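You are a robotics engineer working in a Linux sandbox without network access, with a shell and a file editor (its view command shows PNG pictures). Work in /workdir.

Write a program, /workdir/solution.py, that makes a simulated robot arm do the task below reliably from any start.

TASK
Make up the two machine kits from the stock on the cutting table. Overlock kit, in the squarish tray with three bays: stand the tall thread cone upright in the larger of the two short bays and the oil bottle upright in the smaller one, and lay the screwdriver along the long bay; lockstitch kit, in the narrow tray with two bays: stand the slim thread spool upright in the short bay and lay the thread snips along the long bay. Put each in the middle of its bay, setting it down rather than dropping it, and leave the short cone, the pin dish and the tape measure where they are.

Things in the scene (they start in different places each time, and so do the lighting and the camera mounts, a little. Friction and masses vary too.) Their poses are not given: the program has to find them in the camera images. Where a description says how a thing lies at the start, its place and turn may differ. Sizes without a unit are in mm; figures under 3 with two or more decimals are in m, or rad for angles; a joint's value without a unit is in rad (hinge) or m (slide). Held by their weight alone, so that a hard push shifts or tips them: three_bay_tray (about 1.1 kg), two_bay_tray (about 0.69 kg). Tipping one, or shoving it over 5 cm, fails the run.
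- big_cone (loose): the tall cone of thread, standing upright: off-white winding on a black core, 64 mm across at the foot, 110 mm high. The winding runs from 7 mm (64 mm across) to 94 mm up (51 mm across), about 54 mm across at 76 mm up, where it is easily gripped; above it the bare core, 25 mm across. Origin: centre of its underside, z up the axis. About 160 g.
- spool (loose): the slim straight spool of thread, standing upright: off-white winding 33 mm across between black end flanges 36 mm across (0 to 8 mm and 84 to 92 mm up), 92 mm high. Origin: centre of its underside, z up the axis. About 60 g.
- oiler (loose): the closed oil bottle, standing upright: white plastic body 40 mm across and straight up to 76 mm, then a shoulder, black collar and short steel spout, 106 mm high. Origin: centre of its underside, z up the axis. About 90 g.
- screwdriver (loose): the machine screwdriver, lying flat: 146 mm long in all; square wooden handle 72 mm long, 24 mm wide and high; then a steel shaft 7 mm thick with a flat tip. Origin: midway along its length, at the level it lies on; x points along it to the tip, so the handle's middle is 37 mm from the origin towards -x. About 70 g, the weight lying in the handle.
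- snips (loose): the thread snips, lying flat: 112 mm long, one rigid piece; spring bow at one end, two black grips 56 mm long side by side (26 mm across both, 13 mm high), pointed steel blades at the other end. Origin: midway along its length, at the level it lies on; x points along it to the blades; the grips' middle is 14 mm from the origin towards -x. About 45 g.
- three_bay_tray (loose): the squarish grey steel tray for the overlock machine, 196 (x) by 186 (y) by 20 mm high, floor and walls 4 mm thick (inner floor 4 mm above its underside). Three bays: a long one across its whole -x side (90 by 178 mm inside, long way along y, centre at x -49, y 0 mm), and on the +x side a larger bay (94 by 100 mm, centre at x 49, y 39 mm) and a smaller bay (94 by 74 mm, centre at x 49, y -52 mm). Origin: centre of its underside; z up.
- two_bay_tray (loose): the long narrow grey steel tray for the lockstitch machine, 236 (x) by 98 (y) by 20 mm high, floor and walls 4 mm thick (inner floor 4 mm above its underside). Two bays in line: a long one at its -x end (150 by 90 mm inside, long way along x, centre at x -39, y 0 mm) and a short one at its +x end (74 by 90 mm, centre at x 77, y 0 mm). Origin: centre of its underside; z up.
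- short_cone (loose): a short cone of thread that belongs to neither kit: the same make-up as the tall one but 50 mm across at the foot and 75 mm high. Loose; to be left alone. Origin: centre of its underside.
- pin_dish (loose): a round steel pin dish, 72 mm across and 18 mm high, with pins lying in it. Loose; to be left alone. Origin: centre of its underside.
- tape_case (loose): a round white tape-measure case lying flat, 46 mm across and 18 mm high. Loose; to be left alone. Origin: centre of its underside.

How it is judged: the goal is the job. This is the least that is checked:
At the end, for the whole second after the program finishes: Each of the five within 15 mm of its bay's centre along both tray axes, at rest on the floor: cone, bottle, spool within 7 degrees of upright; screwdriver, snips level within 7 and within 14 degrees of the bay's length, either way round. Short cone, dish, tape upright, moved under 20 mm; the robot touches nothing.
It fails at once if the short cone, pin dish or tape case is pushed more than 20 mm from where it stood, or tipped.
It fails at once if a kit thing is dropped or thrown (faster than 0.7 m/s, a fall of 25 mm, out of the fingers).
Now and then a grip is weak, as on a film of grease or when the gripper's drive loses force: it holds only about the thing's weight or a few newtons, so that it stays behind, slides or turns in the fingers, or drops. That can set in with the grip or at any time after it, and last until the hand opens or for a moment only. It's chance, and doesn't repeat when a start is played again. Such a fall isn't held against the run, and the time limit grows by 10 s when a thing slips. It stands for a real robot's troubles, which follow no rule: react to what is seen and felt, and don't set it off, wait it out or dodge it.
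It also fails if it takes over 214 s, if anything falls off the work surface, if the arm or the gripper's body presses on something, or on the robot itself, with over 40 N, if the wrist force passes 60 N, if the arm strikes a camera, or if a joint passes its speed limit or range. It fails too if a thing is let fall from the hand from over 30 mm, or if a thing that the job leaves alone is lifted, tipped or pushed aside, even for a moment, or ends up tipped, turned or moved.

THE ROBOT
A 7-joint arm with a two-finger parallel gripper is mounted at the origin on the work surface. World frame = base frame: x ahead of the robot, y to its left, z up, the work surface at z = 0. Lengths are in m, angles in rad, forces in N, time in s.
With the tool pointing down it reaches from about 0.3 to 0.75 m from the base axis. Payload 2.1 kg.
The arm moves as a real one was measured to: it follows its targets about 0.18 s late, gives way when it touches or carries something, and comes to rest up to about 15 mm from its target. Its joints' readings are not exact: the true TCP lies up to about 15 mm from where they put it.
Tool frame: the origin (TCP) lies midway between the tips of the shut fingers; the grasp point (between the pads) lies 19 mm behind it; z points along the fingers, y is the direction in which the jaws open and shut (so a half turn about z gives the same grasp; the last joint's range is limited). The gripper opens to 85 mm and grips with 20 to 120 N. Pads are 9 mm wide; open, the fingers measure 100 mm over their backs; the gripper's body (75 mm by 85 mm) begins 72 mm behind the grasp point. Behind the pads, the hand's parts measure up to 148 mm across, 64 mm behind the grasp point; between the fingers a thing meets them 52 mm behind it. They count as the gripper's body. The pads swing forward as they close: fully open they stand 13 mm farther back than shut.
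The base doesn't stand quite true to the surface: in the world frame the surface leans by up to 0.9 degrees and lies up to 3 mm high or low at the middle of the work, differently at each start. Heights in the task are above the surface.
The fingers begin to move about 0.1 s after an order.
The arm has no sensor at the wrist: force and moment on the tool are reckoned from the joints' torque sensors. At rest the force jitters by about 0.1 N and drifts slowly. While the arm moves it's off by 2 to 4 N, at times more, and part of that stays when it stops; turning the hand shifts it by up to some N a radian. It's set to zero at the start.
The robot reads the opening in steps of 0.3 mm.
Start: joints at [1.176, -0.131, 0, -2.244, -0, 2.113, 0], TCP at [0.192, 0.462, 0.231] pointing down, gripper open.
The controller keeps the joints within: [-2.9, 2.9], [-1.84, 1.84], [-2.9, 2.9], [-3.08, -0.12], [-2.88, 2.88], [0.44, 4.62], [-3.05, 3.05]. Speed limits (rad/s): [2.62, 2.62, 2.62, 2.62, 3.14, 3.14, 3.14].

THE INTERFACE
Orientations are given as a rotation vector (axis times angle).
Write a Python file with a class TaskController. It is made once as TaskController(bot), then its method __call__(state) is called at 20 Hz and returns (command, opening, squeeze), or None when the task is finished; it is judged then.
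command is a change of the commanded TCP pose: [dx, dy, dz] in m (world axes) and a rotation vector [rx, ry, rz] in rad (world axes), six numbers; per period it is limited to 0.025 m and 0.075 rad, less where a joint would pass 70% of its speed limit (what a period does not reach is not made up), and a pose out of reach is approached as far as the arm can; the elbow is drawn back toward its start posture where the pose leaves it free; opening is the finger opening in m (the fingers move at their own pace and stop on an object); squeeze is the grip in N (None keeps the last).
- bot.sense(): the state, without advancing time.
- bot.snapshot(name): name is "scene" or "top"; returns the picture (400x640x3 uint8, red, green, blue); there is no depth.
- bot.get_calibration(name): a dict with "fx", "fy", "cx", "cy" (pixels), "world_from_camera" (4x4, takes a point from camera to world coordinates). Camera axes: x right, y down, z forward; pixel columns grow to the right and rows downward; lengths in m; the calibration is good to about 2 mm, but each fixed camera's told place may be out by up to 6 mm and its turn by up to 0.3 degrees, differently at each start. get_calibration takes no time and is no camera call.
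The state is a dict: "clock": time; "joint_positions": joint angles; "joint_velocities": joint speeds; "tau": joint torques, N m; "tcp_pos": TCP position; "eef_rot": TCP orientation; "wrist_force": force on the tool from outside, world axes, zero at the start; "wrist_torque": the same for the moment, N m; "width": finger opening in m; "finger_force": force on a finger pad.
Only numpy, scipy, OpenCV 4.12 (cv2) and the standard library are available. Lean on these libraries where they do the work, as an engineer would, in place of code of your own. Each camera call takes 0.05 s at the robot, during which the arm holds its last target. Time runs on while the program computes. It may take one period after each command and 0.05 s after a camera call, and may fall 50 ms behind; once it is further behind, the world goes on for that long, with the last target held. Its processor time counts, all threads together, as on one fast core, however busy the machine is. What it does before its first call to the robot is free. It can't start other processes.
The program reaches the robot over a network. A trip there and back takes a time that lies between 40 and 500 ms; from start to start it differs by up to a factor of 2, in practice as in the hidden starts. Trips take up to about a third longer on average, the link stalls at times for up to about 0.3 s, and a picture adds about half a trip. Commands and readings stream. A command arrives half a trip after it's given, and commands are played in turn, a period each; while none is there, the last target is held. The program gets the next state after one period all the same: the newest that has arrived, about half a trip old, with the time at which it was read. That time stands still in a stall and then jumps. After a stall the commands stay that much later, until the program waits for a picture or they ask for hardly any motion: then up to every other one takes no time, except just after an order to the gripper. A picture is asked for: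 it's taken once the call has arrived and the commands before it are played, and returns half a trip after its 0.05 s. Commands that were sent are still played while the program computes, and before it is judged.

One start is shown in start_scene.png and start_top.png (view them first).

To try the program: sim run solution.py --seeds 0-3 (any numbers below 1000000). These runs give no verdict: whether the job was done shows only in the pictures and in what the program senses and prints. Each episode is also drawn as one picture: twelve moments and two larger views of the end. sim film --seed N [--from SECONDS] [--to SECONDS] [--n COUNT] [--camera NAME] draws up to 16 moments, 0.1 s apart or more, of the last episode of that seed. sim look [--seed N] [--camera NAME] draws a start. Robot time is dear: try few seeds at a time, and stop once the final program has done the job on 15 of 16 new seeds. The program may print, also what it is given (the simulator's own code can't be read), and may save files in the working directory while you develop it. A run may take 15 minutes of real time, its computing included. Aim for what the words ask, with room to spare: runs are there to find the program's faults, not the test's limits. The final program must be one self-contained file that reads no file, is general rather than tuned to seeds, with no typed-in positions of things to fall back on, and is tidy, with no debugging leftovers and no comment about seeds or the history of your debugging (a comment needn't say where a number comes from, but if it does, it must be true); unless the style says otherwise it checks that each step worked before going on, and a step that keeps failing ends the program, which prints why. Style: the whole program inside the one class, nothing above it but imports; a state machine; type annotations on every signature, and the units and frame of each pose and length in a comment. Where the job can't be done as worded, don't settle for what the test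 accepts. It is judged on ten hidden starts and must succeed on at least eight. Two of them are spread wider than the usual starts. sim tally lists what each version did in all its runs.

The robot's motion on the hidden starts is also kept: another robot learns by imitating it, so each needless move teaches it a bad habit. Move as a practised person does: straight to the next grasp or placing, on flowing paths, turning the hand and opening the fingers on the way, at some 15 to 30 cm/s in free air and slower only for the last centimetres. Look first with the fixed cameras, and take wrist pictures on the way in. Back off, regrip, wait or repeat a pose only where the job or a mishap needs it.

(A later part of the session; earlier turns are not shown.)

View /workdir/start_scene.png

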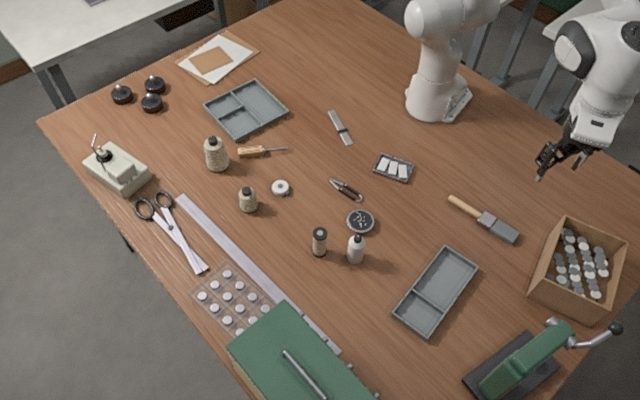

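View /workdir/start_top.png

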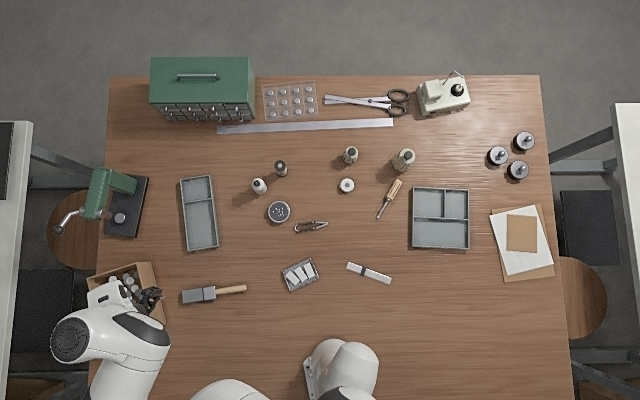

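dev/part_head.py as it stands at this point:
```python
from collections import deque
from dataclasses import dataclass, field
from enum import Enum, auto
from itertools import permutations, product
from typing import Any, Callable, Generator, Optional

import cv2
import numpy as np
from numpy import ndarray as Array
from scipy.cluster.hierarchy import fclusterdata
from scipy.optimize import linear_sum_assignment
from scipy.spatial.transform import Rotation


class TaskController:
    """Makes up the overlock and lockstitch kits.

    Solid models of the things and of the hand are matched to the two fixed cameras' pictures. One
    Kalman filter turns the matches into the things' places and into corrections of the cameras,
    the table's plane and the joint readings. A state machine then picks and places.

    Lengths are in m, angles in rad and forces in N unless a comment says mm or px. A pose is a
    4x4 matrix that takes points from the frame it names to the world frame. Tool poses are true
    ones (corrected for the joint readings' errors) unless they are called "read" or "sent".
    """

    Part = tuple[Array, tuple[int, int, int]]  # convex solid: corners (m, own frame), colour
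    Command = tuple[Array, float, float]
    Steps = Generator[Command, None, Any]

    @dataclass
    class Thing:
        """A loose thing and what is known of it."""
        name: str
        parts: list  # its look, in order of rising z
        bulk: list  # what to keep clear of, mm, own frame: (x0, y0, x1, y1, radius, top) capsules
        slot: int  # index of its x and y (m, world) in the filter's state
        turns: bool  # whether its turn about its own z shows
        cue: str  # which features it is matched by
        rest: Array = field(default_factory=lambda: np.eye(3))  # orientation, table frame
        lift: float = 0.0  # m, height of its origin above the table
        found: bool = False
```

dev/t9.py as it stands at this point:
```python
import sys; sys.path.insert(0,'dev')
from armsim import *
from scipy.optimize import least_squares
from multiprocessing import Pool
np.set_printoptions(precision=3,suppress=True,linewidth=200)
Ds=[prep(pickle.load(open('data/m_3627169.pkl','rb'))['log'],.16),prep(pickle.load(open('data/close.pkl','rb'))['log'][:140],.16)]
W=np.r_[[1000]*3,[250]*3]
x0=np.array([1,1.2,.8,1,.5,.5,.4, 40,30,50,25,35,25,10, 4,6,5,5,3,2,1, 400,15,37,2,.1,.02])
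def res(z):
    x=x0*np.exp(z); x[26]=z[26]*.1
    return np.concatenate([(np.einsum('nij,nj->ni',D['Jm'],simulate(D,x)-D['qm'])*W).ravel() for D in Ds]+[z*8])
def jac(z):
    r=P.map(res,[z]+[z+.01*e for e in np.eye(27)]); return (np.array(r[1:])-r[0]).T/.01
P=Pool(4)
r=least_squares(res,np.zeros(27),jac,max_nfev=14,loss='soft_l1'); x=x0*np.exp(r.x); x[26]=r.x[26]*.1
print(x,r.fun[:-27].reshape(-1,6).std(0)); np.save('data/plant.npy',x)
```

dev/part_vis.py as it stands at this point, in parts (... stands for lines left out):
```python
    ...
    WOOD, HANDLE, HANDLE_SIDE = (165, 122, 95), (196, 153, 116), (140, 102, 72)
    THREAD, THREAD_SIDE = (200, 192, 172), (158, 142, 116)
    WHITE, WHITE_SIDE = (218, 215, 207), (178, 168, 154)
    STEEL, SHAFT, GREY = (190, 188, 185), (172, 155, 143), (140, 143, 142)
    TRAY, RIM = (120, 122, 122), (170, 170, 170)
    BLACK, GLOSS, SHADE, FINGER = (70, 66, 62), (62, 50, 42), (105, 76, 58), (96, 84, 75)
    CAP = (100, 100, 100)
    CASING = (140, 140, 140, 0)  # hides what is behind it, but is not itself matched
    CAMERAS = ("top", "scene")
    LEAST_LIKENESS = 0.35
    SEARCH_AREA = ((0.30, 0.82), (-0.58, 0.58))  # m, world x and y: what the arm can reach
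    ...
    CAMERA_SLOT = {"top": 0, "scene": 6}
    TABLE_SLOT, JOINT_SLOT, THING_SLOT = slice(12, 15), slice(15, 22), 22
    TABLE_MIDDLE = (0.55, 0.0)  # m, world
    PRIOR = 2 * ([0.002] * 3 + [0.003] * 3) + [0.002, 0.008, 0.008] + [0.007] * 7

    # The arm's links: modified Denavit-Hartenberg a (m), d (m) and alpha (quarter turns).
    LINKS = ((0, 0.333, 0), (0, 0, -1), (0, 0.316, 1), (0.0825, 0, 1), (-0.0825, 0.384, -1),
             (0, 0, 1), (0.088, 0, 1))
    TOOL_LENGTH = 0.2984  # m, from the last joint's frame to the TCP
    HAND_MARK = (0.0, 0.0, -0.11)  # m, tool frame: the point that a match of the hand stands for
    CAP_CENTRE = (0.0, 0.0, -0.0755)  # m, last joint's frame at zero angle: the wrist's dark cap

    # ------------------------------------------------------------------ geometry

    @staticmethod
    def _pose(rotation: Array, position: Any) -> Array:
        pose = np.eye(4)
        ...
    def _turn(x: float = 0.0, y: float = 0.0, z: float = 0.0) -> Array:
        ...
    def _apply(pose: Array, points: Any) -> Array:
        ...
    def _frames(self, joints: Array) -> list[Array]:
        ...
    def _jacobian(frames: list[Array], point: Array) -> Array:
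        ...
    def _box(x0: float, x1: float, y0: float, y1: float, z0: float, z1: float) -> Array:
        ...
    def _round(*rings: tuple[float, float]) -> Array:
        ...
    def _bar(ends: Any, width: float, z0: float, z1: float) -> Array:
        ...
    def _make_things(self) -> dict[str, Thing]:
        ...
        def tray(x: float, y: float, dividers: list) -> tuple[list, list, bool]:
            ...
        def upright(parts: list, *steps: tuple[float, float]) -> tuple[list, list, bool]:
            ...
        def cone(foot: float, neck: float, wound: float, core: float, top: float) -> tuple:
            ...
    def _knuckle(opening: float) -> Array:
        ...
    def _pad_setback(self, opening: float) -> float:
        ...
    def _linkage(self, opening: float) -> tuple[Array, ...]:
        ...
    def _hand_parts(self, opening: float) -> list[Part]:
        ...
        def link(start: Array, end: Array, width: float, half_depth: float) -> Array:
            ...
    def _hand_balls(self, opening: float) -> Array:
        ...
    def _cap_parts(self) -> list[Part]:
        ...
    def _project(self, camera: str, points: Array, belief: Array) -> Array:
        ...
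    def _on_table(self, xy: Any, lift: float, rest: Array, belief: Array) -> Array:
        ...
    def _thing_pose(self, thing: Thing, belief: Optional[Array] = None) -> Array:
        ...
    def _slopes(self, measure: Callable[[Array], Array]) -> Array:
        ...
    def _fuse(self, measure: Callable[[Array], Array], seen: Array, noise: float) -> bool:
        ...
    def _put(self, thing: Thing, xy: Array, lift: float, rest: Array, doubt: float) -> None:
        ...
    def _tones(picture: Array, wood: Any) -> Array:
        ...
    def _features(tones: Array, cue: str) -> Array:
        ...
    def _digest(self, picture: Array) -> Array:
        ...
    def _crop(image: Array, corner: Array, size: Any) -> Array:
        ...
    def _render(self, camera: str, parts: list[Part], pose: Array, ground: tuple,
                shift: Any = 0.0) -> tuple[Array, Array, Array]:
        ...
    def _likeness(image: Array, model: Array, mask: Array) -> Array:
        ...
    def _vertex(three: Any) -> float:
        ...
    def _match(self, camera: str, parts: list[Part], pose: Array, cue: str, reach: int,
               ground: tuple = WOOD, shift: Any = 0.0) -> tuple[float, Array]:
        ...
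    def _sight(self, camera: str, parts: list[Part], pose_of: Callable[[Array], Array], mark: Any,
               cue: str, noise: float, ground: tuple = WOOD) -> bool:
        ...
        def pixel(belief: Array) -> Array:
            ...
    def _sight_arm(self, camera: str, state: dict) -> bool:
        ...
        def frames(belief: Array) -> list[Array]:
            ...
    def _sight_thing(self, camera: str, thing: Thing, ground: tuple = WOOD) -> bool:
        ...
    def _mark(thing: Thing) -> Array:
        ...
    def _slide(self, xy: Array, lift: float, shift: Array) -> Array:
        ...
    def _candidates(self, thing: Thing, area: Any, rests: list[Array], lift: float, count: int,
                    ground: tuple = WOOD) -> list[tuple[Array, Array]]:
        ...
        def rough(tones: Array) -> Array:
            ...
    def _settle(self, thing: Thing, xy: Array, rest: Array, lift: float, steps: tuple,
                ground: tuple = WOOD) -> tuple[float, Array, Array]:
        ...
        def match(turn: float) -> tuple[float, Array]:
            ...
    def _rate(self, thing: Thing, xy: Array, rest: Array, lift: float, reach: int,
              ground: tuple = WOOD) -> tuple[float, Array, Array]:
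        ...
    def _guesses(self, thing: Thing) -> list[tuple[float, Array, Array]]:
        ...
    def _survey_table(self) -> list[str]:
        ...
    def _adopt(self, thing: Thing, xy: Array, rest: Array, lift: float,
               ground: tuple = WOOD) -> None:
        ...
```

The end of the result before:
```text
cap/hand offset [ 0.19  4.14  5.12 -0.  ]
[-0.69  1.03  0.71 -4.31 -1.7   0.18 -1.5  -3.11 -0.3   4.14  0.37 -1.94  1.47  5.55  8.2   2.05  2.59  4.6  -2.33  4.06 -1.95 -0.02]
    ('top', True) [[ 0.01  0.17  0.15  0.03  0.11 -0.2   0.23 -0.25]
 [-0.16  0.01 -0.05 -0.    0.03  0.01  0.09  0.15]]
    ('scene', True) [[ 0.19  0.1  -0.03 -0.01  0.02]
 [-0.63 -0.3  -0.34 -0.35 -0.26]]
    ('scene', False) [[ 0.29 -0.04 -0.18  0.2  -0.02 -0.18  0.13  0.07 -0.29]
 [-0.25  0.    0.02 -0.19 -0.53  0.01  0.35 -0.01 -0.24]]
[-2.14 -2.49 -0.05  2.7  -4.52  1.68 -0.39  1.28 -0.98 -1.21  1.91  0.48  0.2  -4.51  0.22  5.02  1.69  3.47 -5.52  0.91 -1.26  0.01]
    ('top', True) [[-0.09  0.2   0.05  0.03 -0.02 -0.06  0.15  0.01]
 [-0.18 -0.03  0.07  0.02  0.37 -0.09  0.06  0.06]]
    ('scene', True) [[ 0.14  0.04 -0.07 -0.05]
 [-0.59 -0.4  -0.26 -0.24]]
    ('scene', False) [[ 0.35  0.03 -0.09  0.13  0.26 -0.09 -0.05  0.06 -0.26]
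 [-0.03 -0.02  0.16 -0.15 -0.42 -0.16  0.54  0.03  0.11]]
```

```bash
cd /workdir; sed -i 's/CAP_CENTRE = (0.0, 0.0, -0.0755)/CAP_CENTRE = (0.0, 0.003, -0.071)/' dev/part_vis.py
cat > dev/part_head.py <<'E'
from collections import deque
from dataclasses import dataclass, field
from enum import Enum, auto
from itertools import permutations, product
from typing import Any, Callable, Generator, Optional

import cv2
import numpy as np
from numpy import ndarray as Array
from scipy.cluster.hierarchy import fclusterdata
from scipy.optimize import linear_sum_assignment
from scipy.spatial.transform import Rotation


class TaskController:
    """Makes up the overlock and lockstitch kits.

    Solid models of the things and of the hand are matched to the two fixed cameras' pictures. One
    Kalman filter turns the matches into the things' places and into corrections of the cameras,
    the table's plane and the joint readings. A state machine (at the end) then picks and places.

    Lengths are in m, angles in rad and forces in N unless a comment says mm or px. A pose is a
    4x4 matrix that takes points from its own frame to the world frame. Tool poses are true ones,
    corrected for the errors of the joint readings; only `sent` is in the robot's own terms.
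    """

    Part = tuple[Array, tuple]  # convex solid: corners (m, own frame), colour
    Command = tuple[Array, float, float]
    Steps = Generator[Command, None, Any]

    class Phase(Enum):
        SURVEY = auto()  # find everything
        CHOOSE = auto()  # pick the next thing and how to hold it
        REACH = auto()  # bring the open fingers around it
        GRIP = auto()
        CARRY = auto()  # lift it, take it to its bay and set it down
        RELEASE = auto()
        INSPECT = auto()  # withdraw and see where everything is
        DONE = auto()
        FAILED = auto()

    @dataclass(eq=False)
    class Thing:
        """A loose thing and what is known of it."""
        name: str
        parts: list  # its look, in order of rising z
        bulk: list  # what to keep clear of, mm, own frame: (x0, y0, x1, y1, radius, top) columns
        slot: int  # index of its x and y (m, world) in the filter's state
        turns: bool  # whether its turn about its own z shows
        cue: str  # which features it is matched by
        rest: Array = field(default_factory=lambda: np.eye(3))  # orientation on the table
        lift: float = 0.0  # m, height of its origin above the table
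        found: bool = False
        placed: bool = False
        tries: int = 0

    @dataclass
    class Job:
        """One thing's move."""
        thing: Any
        grip: Array  # the tool's pose in the thing's frame
        seat: Array  # the thing's pose in its tray's frame
        opening: float  # m, of the fingers around it
        width: float  # m, of the fingers on it

    # Each kit thing's tray, its bay's centre (m, tray frame) and the bay's direction in that frame.
    BAYS = {"big_cone": ("three_bay_tray", (0.049, 0.039), 0.0),
            "oiler": ("three_bay_tray", (0.049, -0.052), 0.0),
            "screwdriver": ("three_bay_tray", (-0.049, 0.0), np.pi / 2),
            "spool": ("two_bay_tray", (0.077, 0.0), 0.0),
            "snips": ("two_bay_tray", (-0.039, 0.0), 0.0)}
    FLOOR = 0.004  # m, a tray's floor above the table
    # Where the TCP goes to grip each (m, own frame) and the thing's width there (m).
    GRIPS = {"big_cone": ((0, 0, 0.057), 0.056), "oiler": ((0, 0, 0.042), 0.040),
             "spool": ((0, 0, 0.042), 0.033), "screwdriver": ((-0.034, 0, 0.005), 0.024),
             "snips": ((-0.014, 0, 0.002), 0.026)}
    SQUEEZE = 45.0
    MOST_TRIES = 4

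    PERIOD = 0.05  # s
    SPEED, ACCELERATION, TURN_RATE = 0.29, 0.8, 1.15  # m/s, m/s^2, rad/s
    # The arm's joint friction (N m), joint stiffness (N m/rad) and stiffness at the flange (N/m,
    # N m/rad), fitted to its recorded motion.
    FRICTION = (0.62, 1.33, 0.63, 1.07, 0.77, 0.43, 0.65)
    JOINT_STIFFNESS = (33.5, 30.5, 40.1, 19.8, 23.1, 27.9, 17.4)
    FLANGE_STIFFNESS = (431.0,) * 3 + (12.1,) * 3
    JOINT_RANGE = ((-2.9, 2.9), (-1.84, 1.84), (-2.9, 2.9), (-3.08, -0.12), (-2.88, 2.88),
                   (0.44, 4.62), (-3.05, 3.05))

E
cat > dev/part_act.py <<'E'

    def _look(self, *cameras: str) -> bool:
        """Takes pictures and refines the arm's calibration; true if the gripper was seen."""
        states = {}
        for camera in cameras:
            self.pictures[camera] = self._digest(self.bot.snapshot(camera))
            states[camera] = self.state = self.bot.sense()
        before = self._misreading()
        seen = [self._sight_arm(camera, states[camera]) for camera in cameras]
        self.aim = self._nudge(self.aim, self._misreading() - before)
        self.trail.extend([(self.aim, self.trim)] * self.trail.maxlen)
        return seen[-1]

    def _in_view(self, camera: str, point: Array) -> bool:
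        """Whether the arm leaves a camera's sight of a point (m, world) free."""
        joints = np.array(self._frames(self.state["joint_positions"]))[[1, 3, 4, 6, 7], :3, 3]
        arm = np.linspace(joints[:-1], joints[1:], 6).reshape(-1, 3) - point
        ray = self.lenses[camera]["world_from_camera"][:3, 3] - point
        ray /= np.linalg.norm(ray)
        return bool(np.linalg.norm(arm - np.outer(np.maximum(arm @ ray, 0), ray), axis=1).min() > 0.1)

    def _ground(self, xy: Array) -> tuple[tuple, float]:
        """The colour and the height (m above the table) of what a thing at xy (m, world) is on."""
        for tray in (t for t in self.things.values() if t.cue == "rims"):
            local = self._apply(np.linalg.inv(self._thing_pose(tray)), (*xy, 0))
            if np.all(np.abs(local[:2]) < tray.parts[0][0].max(0)[:2]):
                return self.GREY, self.FLOOR
        return self.WOOD, 0.0

    def _refind(self, thing: Thing) -> bool:
        """Looks for a thing where it is believed to be and, failing that, everywhere."""
        xy = self.belief[thing.slot:thing.slot + 2].copy()
        ground, lift = self._ground(xy)[0], thing.lift
        score, xy, rest = self._settle(thing, xy, thing.rest, lift,
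                                       (0.08, 0.05) if thing.turns else (), ground)
        score, xy, rest = self._rate(thing, xy, rest, lift, 3, ground)
        if score < 0.5:
            score, xy, rest, lift = max([(score, xy, rest, lift)] + self._search(thing),
                                        key=lambda guess: guess[0])
        if score < self.LEAST_LIKENESS:
            return False
        self._adopt(thing, xy, rest, lift, self._ground(xy)[0])
        return True

    def _search(self, thing: Thing) -> list[tuple[float, Array, Array, float]]:
        """Rated places, orientations and lifts (m) at which a fallen thing may have come to rest."""
        spins = [self._turn(z=yaw) for yaw in np.arange(24) * np.pi / 12]
        ways = [(spins, 0.0)]
        if not thing.turns:
            taper = 0.075 if thing.name == "big_cone" else 0.0
            lying = [spin @ self._turn(y=np.pi / 2 + taper) for spin in spins]
            ways = [([np.eye(3)], 0.0), (lying, thing.bulk[0][4] / 1000)]
        others = np.array([self._middle(t) for t in self.things.values()
                           if t is not thing and t.cue == "all"])
        guesses = []
        for (rests, rise), ground in product(ways, (self.WOOD, self.GREY)):
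            for xy, rest in self._candidates(thing, self.SEARCH_AREA, rests, rise, 8, ground):
                middle = self._apply(self._pose(rest, (*xy, rise)), self._mark(thing))
                under, floor = self._ground(middle[:2])
                if np.hypot(*(others - middle)[:, :2].T).min() > 0.025:
                    steps = (0.1, 0.05) if len(rests) > 1 else ()
                    _, xy, rest = self._settle(thing, xy, rest, rise + floor, steps, under)
                    guesses.append((*self._rate(thing, xy, rest, rise + floor, 3, under),
                                    rise + floor))
        return guesses

    def _middle(self, thing: Thing) -> Array:
        return self._apply(self._thing_pose(thing), self._mark(thing))

    def _in_bay(self, thing: Thing) -> bool:
        """Whether a thing is believed to be well placed."""
        tray, centre, direction = self.BAYS[thing.name]
        pose = np.linalg.inv(self._thing_pose(self.things[tray])) @ self._thing_pose(thing)
        askew = abs(np.sin(np.arctan2(pose[1, 0], pose[0, 0]) - direction)) if thing.turns else 0
        return bool(np.abs(pose[:2, 3] - centre).max() < 0.009 and pose[2, 2] > 0.9 and askew < 0.15)

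    # ------------------------------------------------------------------ planning

    def _columns(self, thing: Thing, pose: Optional[Array] = None) -> Array:
        """What to keep clear of: rows of (x0, y0, x1, y1, radius, top) in m, world frame."""
        pose = self._thing_pose(thing) if pose is None else pose
        bulk = np.array(thing.bulk) / 1000
        if pose[2, 2] < 0.5:  # fallen over
            radius = bulk[0, 4]
            ends = self._apply(pose, [(0, 0, 0.01), (0, 0, bulk[-1, 5] - 0.02)])
            return np.array([(*ends[:, :2].ravel(), radius, pose[2, 3] + radius)])
        ends = bulk[:, :4].reshape(-1, 2) @ pose[:2, :2].T + pose[:2, 3]
        return np.c_[ends.reshape(-1, 4), bulk[:, 4], bulk[:, 5] + pose[2, 3]]

    def _surroundings(self, but: Optional[Thing] = None) -> Array:
        return np.vstack([self._columns(t) for t in self.things.values() if t is not but])

    @staticmethod
    def _gaps(poses: Any, balls: Array, columns: Array) -> Array:
        """The least distance (m) from balls that ride on each pose to each column."""
        poses = np.asarray(poses)
        x, y, z = (np.einsum("nij,bj->inb", poses[:, :3, :3], balls[:, :3])
                   + poses[:, :3, 3].T[..., None]).astype(np.float32)[..., None]
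        x0, y0, x1, y1, radius, top = columns.T.astype(np.float32)
        x, y, dx, dy = x - x0, y - y0, x1 - x0, y1 - y0
        along = np.clip((x * dx + y * dy) / (dx * dx + dy * dy + 1e-9), 0, 1)
        beside = np.sqrt((x - along * dx) ** 2 + (y - along * dy) ** 2) - radius
        return (np.maximum(beside, z - top) - balls[:, 3:]).min(axis=1)

    @staticmethod
    def _crowding(gap: Any) -> Any:
        """What a gap (m) beside the hand costs, in m of travel."""
        return 0.25 * (np.maximum(0.022 - gap, 0) / 0.012) ** 3

    def _grips(self, thing: Thing) -> list[tuple[Array, float]]:
        """Ways to hold a thing: the tool's pose in the thing's frame, and its cost (m of travel)."""
        point, down = np.array(self.GRIPS[thing.name][0]), self._turn(x=np.pi)
        if thing.turns:
            return [(self._pose(self._turn(y=lean) @ self._turn(z=half) @ down,
                                point + (shift, 0, 0.003 * abs(lean))),
                     0.5 * abs(lean) + 10 * abs(shift))
                    for half in (0, np.pi) for lean in (0, -0.3, 0.3) for shift in (0, -0.01, 0.01)]
        if thing.rest[2, 2] > 0.5:
            return [(self._pose(self._turn(z=yaw) @ down, point), 0.0)
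                    for yaw in np.arange(24) * np.pi / 12]
        grips = []  # on its side, with its -x up: held aslant, so that it can be stood up again
        for half, slant in product((0, np.pi), (0.8, 1.05)):
            turn = self._turn(y=-slant) @ self._turn(z=half) @ down
            grips.append((self._pose(turn, point + (0, 0, 0.016) + 0.012 * turn[:, 2]), 0.0))
        return grips

    def _seats(self, thing: Thing) -> list[Array]:
        """The poses (tray frame) in which a thing may be set down."""
        _, centre, direction = self.BAYS[thing.name]
        count = 2 if thing.turns else 24
        return [self._pose(self._turn(z=direction + 2 * np.pi * i / count), (*centre, self.FLOOR))
                for i in range(count)]

    def _tray_pose(self, thing: Thing) -> Array:
        return self._thing_pose(self.things[self.BAYS[thing.name][0]])

    def _opening(self, thing: Thing) -> float:
        return min(self.GRIPS[thing.name][1] + (0.024 if thing.turns else 0.03), 0.085)

    def _best_order(self, todo: list[Thing]) -> list[Thing]:
        """The order with the least travel that leaves room for the hand at each pick and place."""
        names = list(self.things)
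        goals = {t: self._tray_pose(t) @ self._seats(t)[0] for t in todo}
        places = {t: self._thing_pose(t) for t in self.things.values()}
        picks, puts = {}, {}
        for thing in todo:
            grips, costs = zip(*self._grips(thing))
            balls = self._hand_balls(self._opening(thing))
            picks[thing] = np.array(costs), np.array([
                self._gaps(places[thing] @ np.array(grips), balls, self._columns(t)).min(axis=1)
                for t in self.things.values()])
            tools = [self._tray_pose(thing) @ seat @ grips[0] for seat in self._seats(thing)]
            puts[thing] = {t: self._gaps(tools, balls, self._columns(t, goals[t])).min(axis=1)
                           for t in todo}

        def cost(order: tuple) -> float:
            total, here = 0.15 * order[0].turns, self.aim[:2, 3]
            for i, thing in enumerate(order):
                gone = [names.index(t.name) for t in order[:i + 1]]
                costs, gaps = picks[thing]
                total += np.min(costs + self._crowding(np.delete(gaps, gone, 0).min(axis=0)))
                if i:
                    total += self._crowding(np.min([puts[thing][t] for t in order[:i]], 0).max())
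                total += np.linalg.norm(places[thing][:2, 3] - here)
                here = goals[thing][:2, 3]
            return float(total)

        return list(min(permutations(todo), key=cost))

    def _track(self, joints: Array, pose: Array, drift: float = 0.031) -> Array:
        """The joints after a small step to a tool pose, as the robot's controller moves them."""
        frames = self._frames(joints)
        jacobian = self._jacobian(frames, frames[7][:3, 3])
        inverse = jacobian.T @ np.linalg.inv(jacobian @ jacobian.T + 1e-4 * np.eye(6))
        homeward = drift * (self.home - joints) * (0, 1, 1, 1, 1, 1, 0)
        return joints + homeward + inverse @ (self._offset(pose, frames[7]) - jacobian @ homeward)

    def _joints_at(self, joints: Array, start: Array, goal: Array) -> Optional[Array]:
        """The joints after a direct move between tool poses; None if they can't follow it."""
        low, high = np.array(self.JOINT_RANGE).T
        move = self._offset(goal, start)
        for share in np.minimum(np.arange(1, 13) / 10, 1):
            joints = self._track(joints, self._nudge(start, share * move), 0.15)
            if np.any(joints < low + 0.1) or np.any(joints > high - 0.1):
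                return None
        missed = np.linalg.norm(self._frames(joints)[7][:3, 3] - goal[:3, 3])
        return joints if missed < 0.003 else None

    def _best_job(self, thing: Thing) -> Optional[Job]:
        """The grip and the seat with room for the hand and little turning, within the arm's reach."""
        grips, costs = zip(*self._grips(thing))
        seats, around = self._seats(thing), self._surroundings(but=thing)
        opening, width = self._opening(thing), self.GRIPS[thing.name][1]
        balls = self._hand_balls(opening)

        def strain(tools: Array) -> Array:
            """Cost of crowding, and of sticking out towards whatever lines the table's far side."""
            front = (tools[:, 0, :3] @ balls[:-2, :3].T).max(axis=1) + tools[:, 0, 3]
            return (self._crowding(self._gaps(tools, balls, around).min(axis=1))
                    + 10 * np.maximum(front - 0.7, 0))

        def turning(starts: Array, goals: Array) -> Array:
            trace = np.einsum("...ij,...ij", starts[..., :3, :3], goals[..., :3, :3])
            return 0.05 * np.arccos(np.clip((trace - 1) / 2, -1, 1)) ** 2

        picks = self._thing_pose(thing) @ np.array(grips)
        puts = self._tray_pose(thing) @ np.array(seats) @ np.array(grips)[:, None]
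        total = ((costs + strain(picks) + turning(self.aim, picks))[:, None]
                 + strain(puts.reshape(-1, 4, 4)).reshape(puts.shape[:2])
                 + turning(picks[:, None], puts))
        reached = {}
        for i, j in zip(*np.unravel_index(np.argsort(total, axis=None), total.shape)):
            if i not in reached:
                reached[i] = self._joints_at(self.joints, self.aim, picks[i])
            if reached[i] is not None and self._joints_at(reached[i], picks[i], puts[i, j]) is not None:
                return self.Job(thing, grips[i], seats[j], opening, width)
        return None

    def _arc(self, goal: Array, rise: Optional[float], drop: float, bulge: float,
             count: int) -> Array:
        """Tool poses from the aim to a goal: straight up by `rise` m (None: no lift), over in an
        arch and straight down by `drop` m. The hand turns while it crosses."""
        start, up = self.aim[:3, 3], np.array([0, 0, 1.0])
        first, last = start + up * (rise or 0), goal[:3, 3] + up * drop
        second = first + ((last - first) * (0.3, 0.3, 0) if rise is None else up * bulge)
        t = np.linspace(0, 1, count)[:, None]
        arch = ((1 - t) ** 3 * first + 3 * t * (1 - t) ** 2 * second
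                + 3 * t ** 2 * (1 - t) * (last + up * bulge) + t ** 3 * last)
        ends = np.linspace(0, 1, count // 4, endpoint=False)[:, None]
        points = np.vstack([start + ends * (first - start), arch,
                            goal[:3, 3] + ends[::-1] * (last - goal[:3, 3])])
        turned = np.vstack([0 * ends, t * t * (3 - 2 * t), 1 + 0 * ends])
        poses = np.tile(np.eye(4), (len(points), 1, 1))
        poses[:, :3, :3] = (Rotation.from_rotvec(turned * self._offset(goal, self.aim)[3:])
                            .as_matrix() @ self.aim[:3, :3])
        poses[:, :3, 3] = points
        return poses

    def _route(self, goal: Array, balls: Array, columns: Array, rise: Optional[float],
               drop: float) -> Array:
        """The shortest arc to a goal, rising and dropping at least as told, that clears all."""
        span = np.linalg.norm((goal - self.aim)[:2, 3])
        bulge = float(np.clip(0.25 * span, 0.02, 0.08))
        at_ends = np.maximum(self._gaps([self.aim, goal], balls, columns), 0) - 0.002
        more = np.arange(8) * 0.02
        for extra_rise, extra_drop in sorted(product([0] if rise is None else more, more), key=sum):
            shape = (None if rise is None else rise + extra_rise, drop + extra_drop, bulge)
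            poses = self._arc(goal, *shape, 20)[5:-5]
            aside = np.linalg.norm(poses[:, None, :2, 3] - [self.aim[:2, 3], goal[:2, 3]], axis=2)
            wanted = np.minimum((at_ends + 0.5 * aside[..., None]).min(axis=1), 0.02)
            if np.all(self._gaps(poses, balls, columns) >= wanted):
                break
        return self._arc(goal, *shape, 120)

    def _pace(self, path: Array, end_speed: float) -> Array:
        """A path's poses one period apart: brisk, but gentle at its start and at its end."""
        steps = np.diff(path[:, :3, 3], axis=0)
        turns = Rotation.from_matrix(path[:, :3, :3])
        length = np.maximum(np.linalg.norm(steps, axis=1), 1e-7)
        along = np.r_[0, np.cumsum(length)]
        bend = np.linalg.norm(np.diff(steps / length[:, None], axis=0), axis=1) / length[1:]
        speed = np.minimum(self.SPEED, end_speed + 3.0 * (along[-1] - along))
        speed[1:-1] = np.minimum(speed[1:-1], np.sqrt(1.0 / (bend * (length[:-1] > 1e-6) + 1e-6)))
        speed[1:] = np.minimum(speed[1:], self.TURN_RATE * length
                               / ((turns[1:] * turns[:-1].inv()).magnitude() + 1e-9))
        speed[0] = 0.02
        speed = np.sqrt(np.min(speed ** 2 + 2 * self.ACCELERATION * np.abs(along[:, None] - along),
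                               axis=1))
        clock = np.r_[0, np.cumsum(2 * length / (speed[1:] + speed[:-1]))]
        ticks = np.linspace(0, clock[-1], int(np.ceil(clock[-1] / self.PERIOD)) + 1)[1:]
        poses = np.tile(np.eye(4), (len(ticks), 1, 1))
        poses[:, :3, :3] = Slerp(clock, turns)(ticks).as_matrix()
        poses[:, :3, 3] = np.array([np.interp(ticks, clock, axis) for axis in path[:, :3, 3].T]).T
        return poses

    # ------------------------------------------------------------------ moving

    @staticmethod
    def _offset(pose: Array, origin: Array) -> Array:
        """The shift (m) and rotation vector (rad), world axes, from one pose to another."""
        turn = Rotation.from_matrix(pose[:3, :3] @ origin[:3, :3].T).as_rotvec()
        return np.r_[pose[:3, 3] - origin[:3, 3], turn]

    def _nudge(self, pose: Array, offset: Any) -> Array:
        return self._pose(self._turn(*offset[3:]) @ pose[:3, :3], pose[:3, 3] + offset[:3])

    def _raised(self, pose: Array, height: float) -> Array:
        return self._nudge(pose, np.array([0, 0, height, 0, 0, 0]))

    def _misreading(self) -> Array:
        """The offset from the tool's pose as the robot reads it to its true pose, at the aim."""
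        return self._offset(self._frames(self.joints + self.belief[self.JOINT_SLOT])[7],
                            self._frames(self.joints)[7])

    def _tool(self) -> Array:
        """The tool's pose as last measured."""
        return self._frames(self.state["joint_positions"] + self.belief[self.JOINT_SLOT])[7]

    def _learn_trim(self) -> None:
        """Compares the tool with the nearest point of its recent aims, and trims what is left over.

        The height is not trimmed, so that touching down does not wind the trim up.
        """
        aims = np.array([aim[:3, 3] for aim, _ in self.trail])
        tool, steps = self._tool(), np.diff(aims, axis=0)
        share = np.clip(np.sum((tool[:3, 3] - aims[:-1]) * steps, axis=1)
                        / (np.sum(steps ** 2, axis=1) + 1e-12), 0, 1)
        errors = aims[:-1] + share[:, None] * steps - tool[:3, 3]
        i = int(np.argmin(np.linalg.norm(errors, axis=1) + 2e-4 * np.abs(np.arange(len(steps)) - 7)))
        (aim, trim), (next_aim, _) = self.trail[i], self.trail[i + 1]
        step = self._offset(next_aim, aim)
        self.error = self._offset(aim, tool) + share[i] * step
        crossing = (np.hypot(*step[:2]) + 0.1 * np.linalg.norm(step[3:])) / self.PERIOD
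        wanted = (trim + self.error) * (1, 1, 0, 1, 1, 1) / (1 + (crossing / 0.03) ** 2)
        self.trim = np.clip(self.trim + 0.2 * (wanted - self.trim), -self.MOST_TRIM, self.MOST_TRIM)

    def _command(self, aim: Array) -> Command:
        """One period's command towards a tool pose, allowing for misreading, friction and trim."""
        if self.state["clock"] > self.last_clock:
            self.last_clock = self.state["clock"]
            self.forces.append(self.state["wrist_force"][2])
            self._learn_trim()
        read = self._nudge(aim, -self._misreading())
        joints = self._track(self.joints, read)
        self.drag = np.clip(self.drag + np.clip((joints - self.joints) / 0.002, -0.5, 0.5), -1, 1)
        self.aim, self.joints = aim, joints
        self.trail.append((aim, self.trim))
        frames = self._frames(joints)
        flange = self._jacobian(frames, self._apply(frames[6], (0, 0, 0.107)))
        stiffness = np.diag(self.JOINT_STIFFNESS) + flange.T * self.FLANGE_STIFFNESS @ flange
        lead = (self._jacobian(frames, frames[7][:3, 3])
                @ np.linalg.solve(stiffness, self.drag * self.FRICTION))
        change = self._offset(self._nudge(read, lead + self.trim), self.sent)
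        change /= max(1, np.linalg.norm(change[:3]) / 0.024, np.linalg.norm(change[3:]) / 0.072)
        self.sent = self._nudge(self.sent, change)
        return change, self.opening, self.SQUEEZE

    def _push(self) -> float:
        """How much harder (N) the tool is pushed up now than about a second ago."""
        forces = list(self.forces)
        return float(np.mean(forces[-2:]) - np.median(forces[:10]))

    def _follow(self, poses: Any, stop: Callable[[], bool] = lambda: False) -> Steps:
        """Sends a pose a period; false if `stop` cut it short."""
        for pose in poses:
            if stop():
                return False
            yield self._command(pose)
        return True

    def _wait(self, until: Callable[[], bool], seconds: float) -> Steps:
        """Holds the aim until a condition is met; false if the time ran out first."""
        return not (yield from self._follow([self.aim] * int(seconds / self.PERIOD), until))

    def _line(self, goal: Array, end_speed: float = 0.03) -> Array:
        move = self._offset(goal, self.aim)
        return self._pace(np.array([self._nudge(self.aim, share * move)
                                    for share in np.linspace(0, 1, 30)]), end_speed)

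    def _is_still(self) -> bool:
        frames = self._frames(self.state["joint_positions"])
        velocity = self._jacobian(frames, frames[7][:3, 3]) @ self.state["joint_velocities"]
        return bool(np.linalg.norm(velocity[:3]) < 0.012)

    def _lower_to_touch(self, depth: float) -> Steps:
        """Goes down gently by up to `depth` m until the load rests on something; false if not."""
        def touching() -> bool:
            return self._push() > 2.5

        path = [self._raised(self.aim, -d) for d in np.arange(0.001, depth, 0.001)]
        if (yield from self._follow(path, touching)):
            return (yield from self._wait(touching, 0.5))
        return True

    def _ease_off(self) -> Steps:
        """Takes the aim back up to where the tool has stopped, so that it no longer presses."""
        excess = max(self._tool()[2, 3] - self.aim[2, 3] - 0.002, 0)
        drag = self.drag
        yield self._command(self._raised(self.aim, min(excess, 0.02)))

    # ------------------------------------------------------------------ the state machine

    def __init__(self, bot: Any) -> None:
        cv2.setNumThreads(1)
        self.bot = bot
        self.things = self._make_things()
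        self.belief = np.zeros(self.THING_SLOT + 2 * len(self.things))
        self.doubt = np.diag(np.r_[self.PRIOR, np.ones(2 * len(self.things))] ** 2)
        self.lenses = {camera: bot.get_calibration(camera) for camera in self.CAMERAS}
        self.pictures: dict[str, Array] = {}
        self.state = bot.sense()
        self.last_clock = self.state["clock"]

        self.home = np.array(self.state["joint_positions"])
        self.joints = self.home.copy()  # the joints that go with the aim
        self.aim = self._tool()  # where the tool is meant to be
        self.sent = self.aim.copy()  # the robot's own target
        self.opening = 0.085  # m, as ordered
        self.drag = np.zeros(7)  # which way each joint last slid, -1 to 1
        self.trim, self.error = np.zeros(6), np.zeros(6)  # m and rad, world axes
        self.trail = deque([(self.aim, self.trim)] * 16, maxlen=16)
        self.forces = deque([0.0] * 24, maxlen=24)  # N, upward, the latest last

        self.queue: list[TaskController.Thing] = []
        self.job: Optional[TaskController.Job] = None
        self.hand_seen = False  # whether the hand has been sighted over the stock
        self.phase = self.Phase.SURVEY
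        self.steps = self._run()

    def __call__(self, state: dict) -> Optional[Command]:
        self.state = state
        return next(self.steps, None)

    def _run(self) -> Steps:
        phase = self.Phase
        handlers = {phase.SURVEY: self._survey, phase.CHOOSE: self._choose, phase.REACH: self._reach,
                    phase.GRIP: self._grip, phase.CARRY: self._carry, phase.RELEASE: self._release,
                    phase.INSPECT: self._inspect}
        while self.phase in handlers:
            outcome = handlers[self.phase]()
            self.phase = outcome if isinstance(outcome, phase) else (yield from outcome)

    def _fail(self, why: str) -> Phase:
        print(f"Giving up: {why}.")
        return self.Phase.FAILED

    def _survey(self) -> Phase:
        for _ in range(3):
            for camera in self.CAMERAS:
                self.pictures[camera] = self._digest(self.bot.snapshot(camera))
            missing = self._survey_table()
            if not missing:
                for camera in self.CAMERAS:
                    self._sight_arm(camera, self.state)
                self.aim = self._tool()
                self.trail.extend([(self.aim, self.trim)] * self.trail.maxlen)
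                return self.Phase.CHOOSE
        return self._fail(f"can't find {', '.join(missing)}")

    def _choose(self) -> Phase:
        todo = [self.things[name] for name in self.BAYS if not self.things[name].placed]
        if not todo:
            return self.Phase.INSPECT
        if set(todo) != set(self.queue):
            self.queue = self._best_order(todo)
        thing = self.queue.pop(0)
        thing.tries += 1
        if thing.tries > self.MOST_TRIES:
            return self._fail(f"{self.MOST_TRIES} tries did not get the {thing.name} into its bay")
        self.job = self._best_job(thing)
        return self.Phase.REACH if self.job else self._fail(f"the {thing.name} is out of reach")

    def _reach(self) -> Steps:
        job, thing = self.job, self.job.thing

        def grasp() -> Array:
            return self._thing_pose(thing) @ job.grip

        def bumped() -> bool:
            return self._push() > 12

        def over(columns: Array, tool: Array) -> float:
            return float(columns[:, 5].max() - tool[2, 3])

        balls = np.vstack([self._hand_balls(self.opening), self._hand_balls(job.opening)])
        rise = self._way_out()
        drop = over(self._columns(thing), grasp()) + 0.012
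        if self.hand_seen:
            path = self._route(grasp(), balls, self._surroundings(), rise, drop)
        else:
            hover = self._raised(grasp(), drop + 0.025)
            gaps = self._surroundings()
            self.opening = job.opening
            yield from self._follow(self._pace(self._route(hover, balls, gaps, rise, 0.005), 0.02))
            yield from self._follow([self.aim] * 3)
            self.hand_seen = self._look(*self.CAMERAS)
            path = self._arc(grasp(), None, drop, 0.008, 60)
        poses = self._pace(path, 0.025)
        free = int(np.argmax(poses[:, 2, 3] >= min(self.aim[2, 3] + (rise or 0), poses[:, 2, 3].max())))
        arrived = yield from self._follow(poses[:free], bumped)
        self.opening = job.opening
        arrived = arrived and (yield from self._follow(poses[free:], bumped))
        if not arrived:
            print(f"Bumped into something on the way to the {thing.name}.")
            return self.Phase.INSPECT

        def around_it() -> bool:
            error = self._offset(self.aim, self._tool())
            return bool(np.hypot(*error[:2]) < 0.003 and error[2] > -0.008)

        yield from self._wait(around_it, 1.5)
        return self.Phase.GRIP

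    def _way_out(self) -> Optional[float]:
        """How far (m) the hand must rise to be clear of what stands between the fingers."""
        tip = np.array([(0, 0, 0, 0.03)])
        columns = self._surroundings()
        near = columns[self._gaps([self.aim], tip, columns)[0] < 0]
        return max(near[:, 5].max() + 0.008 - self.aim[2, 3], 0.0) if len(near) else None

    def _grip(self) -> Steps:
        job = self.job
        self.opening = 0.0
        yield self._command(self.aim)
        self._look(*self.CAMERAS)
        yield from self._wait(lambda: self.state["finger_force"] > 0.5 * self.SQUEEZE, 1.0)
        if abs(self.state["width"] - job.width) > 0.006:
            print(f"The fingers closed to {self.state['width'] * 1000:.0f} mm on the {job.thing.name}.")
            yield from self._open()
            return self.Phase.INSPECT
        job.width = self.state["width"]
        return self.Phase.CARRY

    def _open(self) -> Steps:
        self.opening = self.job.opening
        yield self._command(self.aim)
        self._look("scene")
        return (yield from self._wait(lambda: self.state["width"] > self.job.width + 0.004, 1.5))

    def _carry(self) -> Steps:
        job, thing = self.job, self.job.thing
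        held = np.linalg.inv(self._tool()) @ self._thing_pose(thing)  # thing's pose, tool frame
        grip = job.grip.copy()
        grip[:3, 3] = np.linalg.inv(held)[:3, 3]
        grip[:3, 3] -= grip[:3, 1] * (grip[:3, 1] @ (grip[:3, 3] - job.grip[:3, 3]))
        goal = self._tray_pose(thing) @ job.seat @ grip
        load = np.array([(*self._apply(np.linalg.inv(grip), (x, y, z)), r)
                         for x0, y0, x1, y1, r, top in np.array(thing.bulk) / 1000
                         for x, y in np.linspace((x0, y0), (x1, y1), 4 if thing.turns else 1)
                         for z in ((r,) if thing.turns else (r, max(top - r, r)))])
        balls = np.vstack([self._hand_balls(job.width), load])
        path = self._route(self._raised(goal, 0.003), balls, self._surroundings(but=thing),
                           self._way_out(), 0.03)

        def slipped() -> bool:
            return abs(self.state["width"] - job.width) > 0.006

        arrived = yield from self._follow(self._pace(path, 0.02), lambda: slipped() or self._push() > 12)
        if slipped():
            print(f"The {thing.name} slipped.")
            yield from self._open()
            return self.Phase.INSPECT
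        if arrived and not (yield from self._lower_to_touch(0.03)):
            return self._fail(f"found no floor under the {thing.name}")
        yield from self._ease_off()
        return self.Phase.RELEASE

    def _release(self) -> Steps:
        thing = self.job.thing
        if not (yield from self._open()):
            return self._fail("the fingers do not open")
        seat = self.job.seat
        self._put(thing, (self._tray_pose(thing) @ seat)[:2, 3], self.FLOOR,
                  self.things[self.BAYS[thing.name][0]].rest @ seat[:3, :3], 0.005)
        thing.placed = True
        return self.Phase.CHOOSE

    def _inspect(self) -> Steps:
        bearing = np.clip(np.arctan2(self.aim[1, 3], self.aim[0, 3]), -0.3, 0.3)
        goal = self.aim.copy()
        goal[:3, 3] = 0.33 * np.cos(bearing), 0.33 * np.sin(bearing), 0.22
        path = self._route(goal, self._hand_balls(self.opening), self._surroundings(),
                           self._way_out() or 0.0, 0.0)
        yield from self._follow(self._pace(path, 0.05))
        yield from self._follow([self.aim] * 2)
        self._look(*self.CAMERAS)
        for name in self.BAYS:
            thing = self.things[name]
            if not self._refind(thing):
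                return self._fail(f"can't find the {name} again")
            thing.placed = self._in_bay(thing)
        self.queue = []
        return self.Phase.DONE if all(self.things[n].placed for n in self.BAYS) else self.Phase.CHOOSE
E
sed -i 's/import Rotation$/import Rotation, Slerp/; s/^    JOINT_RANGE = /    MOST_TRIM = np.array([0.012] * 3 + [0.04] * 3)  # m and rad\n    JOINT_RANGE = /' dev/part_head.py
cat dev/part_head.py dev/part_vis.py dev/part_act.py > solution.py
cat > dev/offline.py <<'E'
"""Runs the controller against the fitted arm model with the saved start pictures (no vision after the survey)."""
import sys,pickle,time; sys.path.insert(0,'dev'); sys.path.insert(0,'.')
import numpy as np, armsim as A
from solution import TaskController
from scipy.spatial.transform import Rotation as R
np.set_printoptions(precision=1,suppress=True,linewidth=200)
X=np.load('data/plant.npy')
class Bot:
    def __init__(s,d,trip=.2):
        s.d=d;s.q=d['state']['joint_positions'].copy();s.qd=s.q.copy();s.v=np.zeros(7);s.t=0;s.trip=trip
        F,_,_,s.p,_=A.kinem(s.q);s.R=F[6,:3,:3];s.cmds=[];s.hist=[];s.w=.085;s.wo=.085;s.c=None;s.rec()
    def rec(s):
        F,_,_,p,_=A.kinem(s.q);c=s.c;fz=0;w=s.w;ff=0
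        if c is not None and c.job is not None:
            if s.wo<.001 and s.w<=c.GRIPS[c.job.thing.name][1]: s.w=w=c.GRIPS[c.job.thing.name][1];ff=45
            if c.phase.name=='CARRY':
                g=c._tray_pose(c.job.thing)@c.job.seat@c.job.grip; T=c._frames(s.q+c.belief[c.JOINT_SLOT])[7]
                if np.hypot(*(g-T)[:2,3])<.02: fz=max(0,g[2,3]-T[2,3])*1000
        s.hist.append(dict(clock=s.t,joint_positions=s.q.copy(),joint_velocities=s.v.copy(),tcp_pos=p,wrist_force=np.array([0,0,fz]),width=w,finger_force=ff))
    def adv(s,T):
        for k in range(int(round(T/.025))):
            s.t+=.025
            while s.cmds and s.cmds[0][0]+X[26]+.025<=s.t+1e-6:
                _,c=s.cmds.pop(0);s.p=s.p+c[0][:3];s.R=R.from_rotvec(c[0][3:]).as_matrix()@s.R;s.qd=A.ik_step(s.qd,s.p,s.R,.031);s.wo=c[1]
            M,J,Jf=A.mats(s.q);s.q,s.v=A.plant(s.q,s.v,s.qd,X,M,Jf,.025);s.w+=np.clip(s.wo-s.w,-.0035,.0035);s.rec()
    def sense(s): return s.hist[max(len(s.hist)-1-int(round(s.trip/2/.025)),0)]
    def get_calibration(s,n): return s.d[n+'_cal']
    def snapshot(s,n): s.adv(.05+1.5*s.trip); return s.d[n]
class C(TaskController):
    def _sight_arm(s,c,st): return True
    def _refind(s,t): return True
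def run(seed,verbose=False):
    b=Bot(pickle.load(open(f'data/s_{seed:03d}.pkl','rb')));c=C(b);b.c=c;ph=None;out=[];worst=(1,);mx=0;sp=0
    while True:
        t=time.process_time();cmd=c(b.sense());t=time.process_time()-t
        if cmd is None: break
        if ph is not None: mx=max(mx,t)
        T=c._frames(b.q+c.belief[c.JOINT_SLOT])[7]
        if c.phase!=ph:
            ph=c.phase
            if ph.name=='GRIP':
                e=c._offset(T,c._thing_pose(c.job.thing)@c.job.grip); out.append(f"{c.job.thing.name[:3]} {b.t:.1f}s {e[:3]*1000} {np.degrees(np.linalg.norm(e[3:])):.1f}")
        if c.job:
            g=c._gaps([T],c._hand_balls(b.w),c._surroundings(but=c.job.thing)).min()
            if g<worst[0]: worst=(round(float(g),4),c.job.thing.name,ph.name)
        sp=max(sp,np.abs(b.v).max())
        if verbose: print(f"{b.t:.2f}",ph.name,c.aim[:3,3]*1000,c.error[:3]*1000,np.degrees(c.error[3:]),c.trim[:3]*1000,cmd[0][:3]*1000,round(t,3))
        b.cmds.append((b.t+b.trip/2,cmd));b.adv(.05)
    print(seed,c.phase.name,f"{b.t:.1f}s cpu {mx:.2f} qd {sp:.2f}",worst,' | '.join(out))
if __name__=="__main__":
    from multiprocessing import Pool
    if len(sys.argv)>1: run(int(sys.argv[1]),True)
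    else: Pool(4).map(run,range(24))
E
OPENBLAS_NUM_THREADS=1 python3 dev/offline.py
```

```text
0 DONE 43.5s cpu 0.03 qd 1.33 (0.0018, 'big_cone', 'REACH') oil 5.6s [ 0.4 -1.5  2.9] 0.3 | scr 12.4s [-1.8  0.7  3.4] 0.1 | sni 19.5s [-0.8 -1.1  2.3] 0.1 | big 27.0s [-0.6  0.3  2.5] 0.1 | spo 35.5s [ 0.1 -0.2  2.5] 0.2
1 DONE 39.6s cpu 0.03 qd 1.37 (0.0045, 'spool', 'REACH') sni 4.6s [ 0.1 -1.   2.2] 0.4 | spo 11.1s [-1.3  0.6  2.6] 0.3 | oil 17.9s [-0.4  0.6  2.6] 0.3 | big 25.0s [ 0.6 -0.7  2.5] 0.2 | scr 32.2s [0.4 1.8 0.4] 0.5
10 DONE 43.1s cpu 0.03 qd 1.41 (0.0019, 'snips', 'REACH') big 5.6s [ 0.7 -0.7  2.3] 0.2 | spo 12.8s [-1.1  0.7  2.2] 0.1 | sni 20.8s [-0.   1.6 -0.1] 0.1 | oil 28.0s [1.4 0.3 2.5] 0.3 | scr 35.7s [-1.3 -0.4  2.1] 0.3
Giving up: the big_cone is out of reach.
11 FAILED 31.3s cpu 0.03 qd 3.01 (0.0043, 'snips', 'CARRY') spo 5.9s [ 0.8 -0.7  2.2] 0.2 | oil 13.1s [-1.7 -0.6  2.1] 0.3 | scr 20.0s [-0.6 -1.9  2.1] 0.7 | sni 26.8s [-0.8  2.4  3.3] 0.4
16 DONE 42.2s cpu 0.03 qd 2.24 (0.0051, 'oiler', 'REACH') big 5.6s [ 1.  -0.5  2.2] 0.2 | spo 12.8s [-1.  -0.9  2.4] 0.3 | scr 20.2s [-1.   0.9  3.2] 0.3 | sni 27.1s [-0.9 -1.1  1.9] 0.3 | oil 33.9s [-2.   1.6  1.9] 0.2
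17 DONE 41.4s cpu 0.03 qd 1.77 (0.0045, 'screwdriver', 'REACH') oil 5.4s [ 0.4 -1.2  2.9] 0.3 | sni 11.7s [-0.5  0.3  2.2] 0.1 | scr 18.3s [-1.6 -0.4  2.2] 0.9 | spo 25.8s [0.  1.1 2.5] 0.2 | big 32.5s [-1.7  0.6  2. ] 0.2
6 DONE 40.9s cpu 0.04 qd 0.98 (0.0043, 'snips', 'REACH') spo 5.4s [ 0.7 -0.8  2.3] 0.3 | oil 12.8s [ 0.5 -1.4  2.6] 0.2 | scr 19.2s [ 0.4 -0.7  1.8] 0.9 | sni 26.2s [-1.5  0.7  2.1] 0.1 | big 32.5s [ 0.6 -1.9  2.5] 0.2
7 DONE 38.7s cpu 0.03 qd 1.58 (0.0049, 'oiler', 'REACH') spo 5.0s [ 0.4 -1.   2.7] 0.2 | sni 11.2s [-1.9  0.1  3.1] 0.2 | oil 18.0s [-0.7 -0.6  2.3] 0.3 | big 25.8s [ 0.9 -0.6  2.5] 0.1 | scr 32.4s [-1.1 -1.1  2. ] 0.4
12 DONE 41.7s cpu 0.03 qd 0.92 (0.0042, 'screwdriver', 'REACH') spo 5.8s [ 0.7 -0.6  2.2] 0.2 | scr 12.5s [ 0.3 -1.   3.2] 0.4 | big 20.0s [-0.9 -0.5  2.3] 0.3 | sni 26.7s [-1.1  0.2  3.5] 1.0 | oil 34.0s [0.3 0.9 2.5] 0.2
13 DONE 40.8s cpu 0.03 qd 1.50 (0.0024, 'oiler', 'REACH') spo 5.4s [-0.  -1.3  2.8] 0.4 | sni 12.0s [ 0.4 -1.5  3.3] 0.1 | oil 18.9s [1.3 0.4 2.4] 0.3 | scr 26.8s [-0.5  1.5  2.3] 0.0 | big 33.7s [-1.2  0.8  2.1] 0.3
18 DONE 39.2s cpu 0.03 qd 1.36 (0.0041, 'snips', 'REACH') spo 5.6s [ 0.4 -1.9  2.6] 0.4 | sni 12.0s [ 0.3 -0.1  2.1] 0.8 | scr 18.3s [-0.8 -1.5  3.2] 0.3 | big 25.3s [-2.  -1.1  0.7] 0.3 | oil 31.7s [ 0.2 -1.9  2.7] 0.3
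19 DONE 41.3s cpu 0.03 qd 1.55 (0.0042, 'snips', 'REACH') big 6.0s [ 0.8 -0.7  2.2] 0.2 | scr 12.6s [-1.7  0.3  3.3] 0.2 | oil 19.7s [-0.1 -1.4  2.5] 0.2 | spo 27.2s [-0.5 -0.2  2.4] 0.1 | sni 34.2s [1.1 0.  2. ] 0.1
4 DONE 41.6s cpu 0.03 qd 1.02 (0.0051, 'screwdriver', 'REACH') spo 5.7s [ 0.7 -0.6  2.3] 0.2 | oil 12.9s [-0.  -2.1  2.4] 0.3 | sni 20.3s [-0.5 -0.7  2.1] 0.3 | scr 27.4s [-0.9 -0.7  3.2] 0.2 | big 34.9s [-0.   0.5  2.2] 0.2
5 DONE 39.1s cpu 0.03 qd 0.98 (0.0046, 'big_cone', 'REACH') sni 4.7s [-0.4 -1.   3.2] 0.2 | big 10.6s [0.6 0.1 2.3] 0.1 | spo 17.5s [-0.2 -1.3  2.5] 0.1 | oil 24.9s [0.4 2.7 2.5] 0.4 | scr 32.4s [-1.6  0.9  2.9] 0.6
14 DONE 42.3s cpu 0.03 qd 1.51 (0.0049, 'screwdriver', 'REACH') sni 5.4s [-0.8 -1.2  2. ] 0.5 | scr 12.1s [-1.2 -1.3  3. ] 0.4 | big 19.5s [ 0.1 -1.   2.5] 0.2 | spo 26.0s [ 0.2 -1.8  2.5] 0.2 | oil 33.4s [-0.9  2.5  2.5] 0.3
15 DONE 39.8s cpu 0.03 qd 1.77 (0.0041, 'spool', 'REACH') big 5.7s [ 0.4 -1.2  2.3] 0.4 | scr 12.9s [-1.7  1.   3.2] 0.1 | oil 19.5s [-1.   0.8  2.3] 0.2 | sni 26.1s [-0.7  0.9  3.6] 0.1 | spo 32.7s [-2.4 -1.  -1.1] 0.2
22 DONE 39.2s cpu 0.03 qd 1.40 (0.0043, 'spool', 'REACH') sni 5.1s [-0.7 -0.9  3.4] 0.3 | spo 11.4s [-2.3  0.5  1.9] 0.6 | big 17.6s [-1.1  0.5  2.6] 0.2 | scr 24.6s [-0.7  0.6  2. ] 1.0 | oil 31.3s [-0.1 -2.2  2.2] 0.1
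23 DONE 41.3s cpu 0.03 qd 1.21 (0.0045, 'spool', 'REACH') big 5.8s [ 0.2 -1.8  2.6] 0.4 | sni 13.8s [-1.  -0.1  3.4] 0.2 | spo 20.5s [0.7 1.  2.7] 0.3 | oil 26.4s [-1.  -1.2  2.7] 0.2 | scr 33.9s [-0.9 -0.7  2.1] 0.2
```

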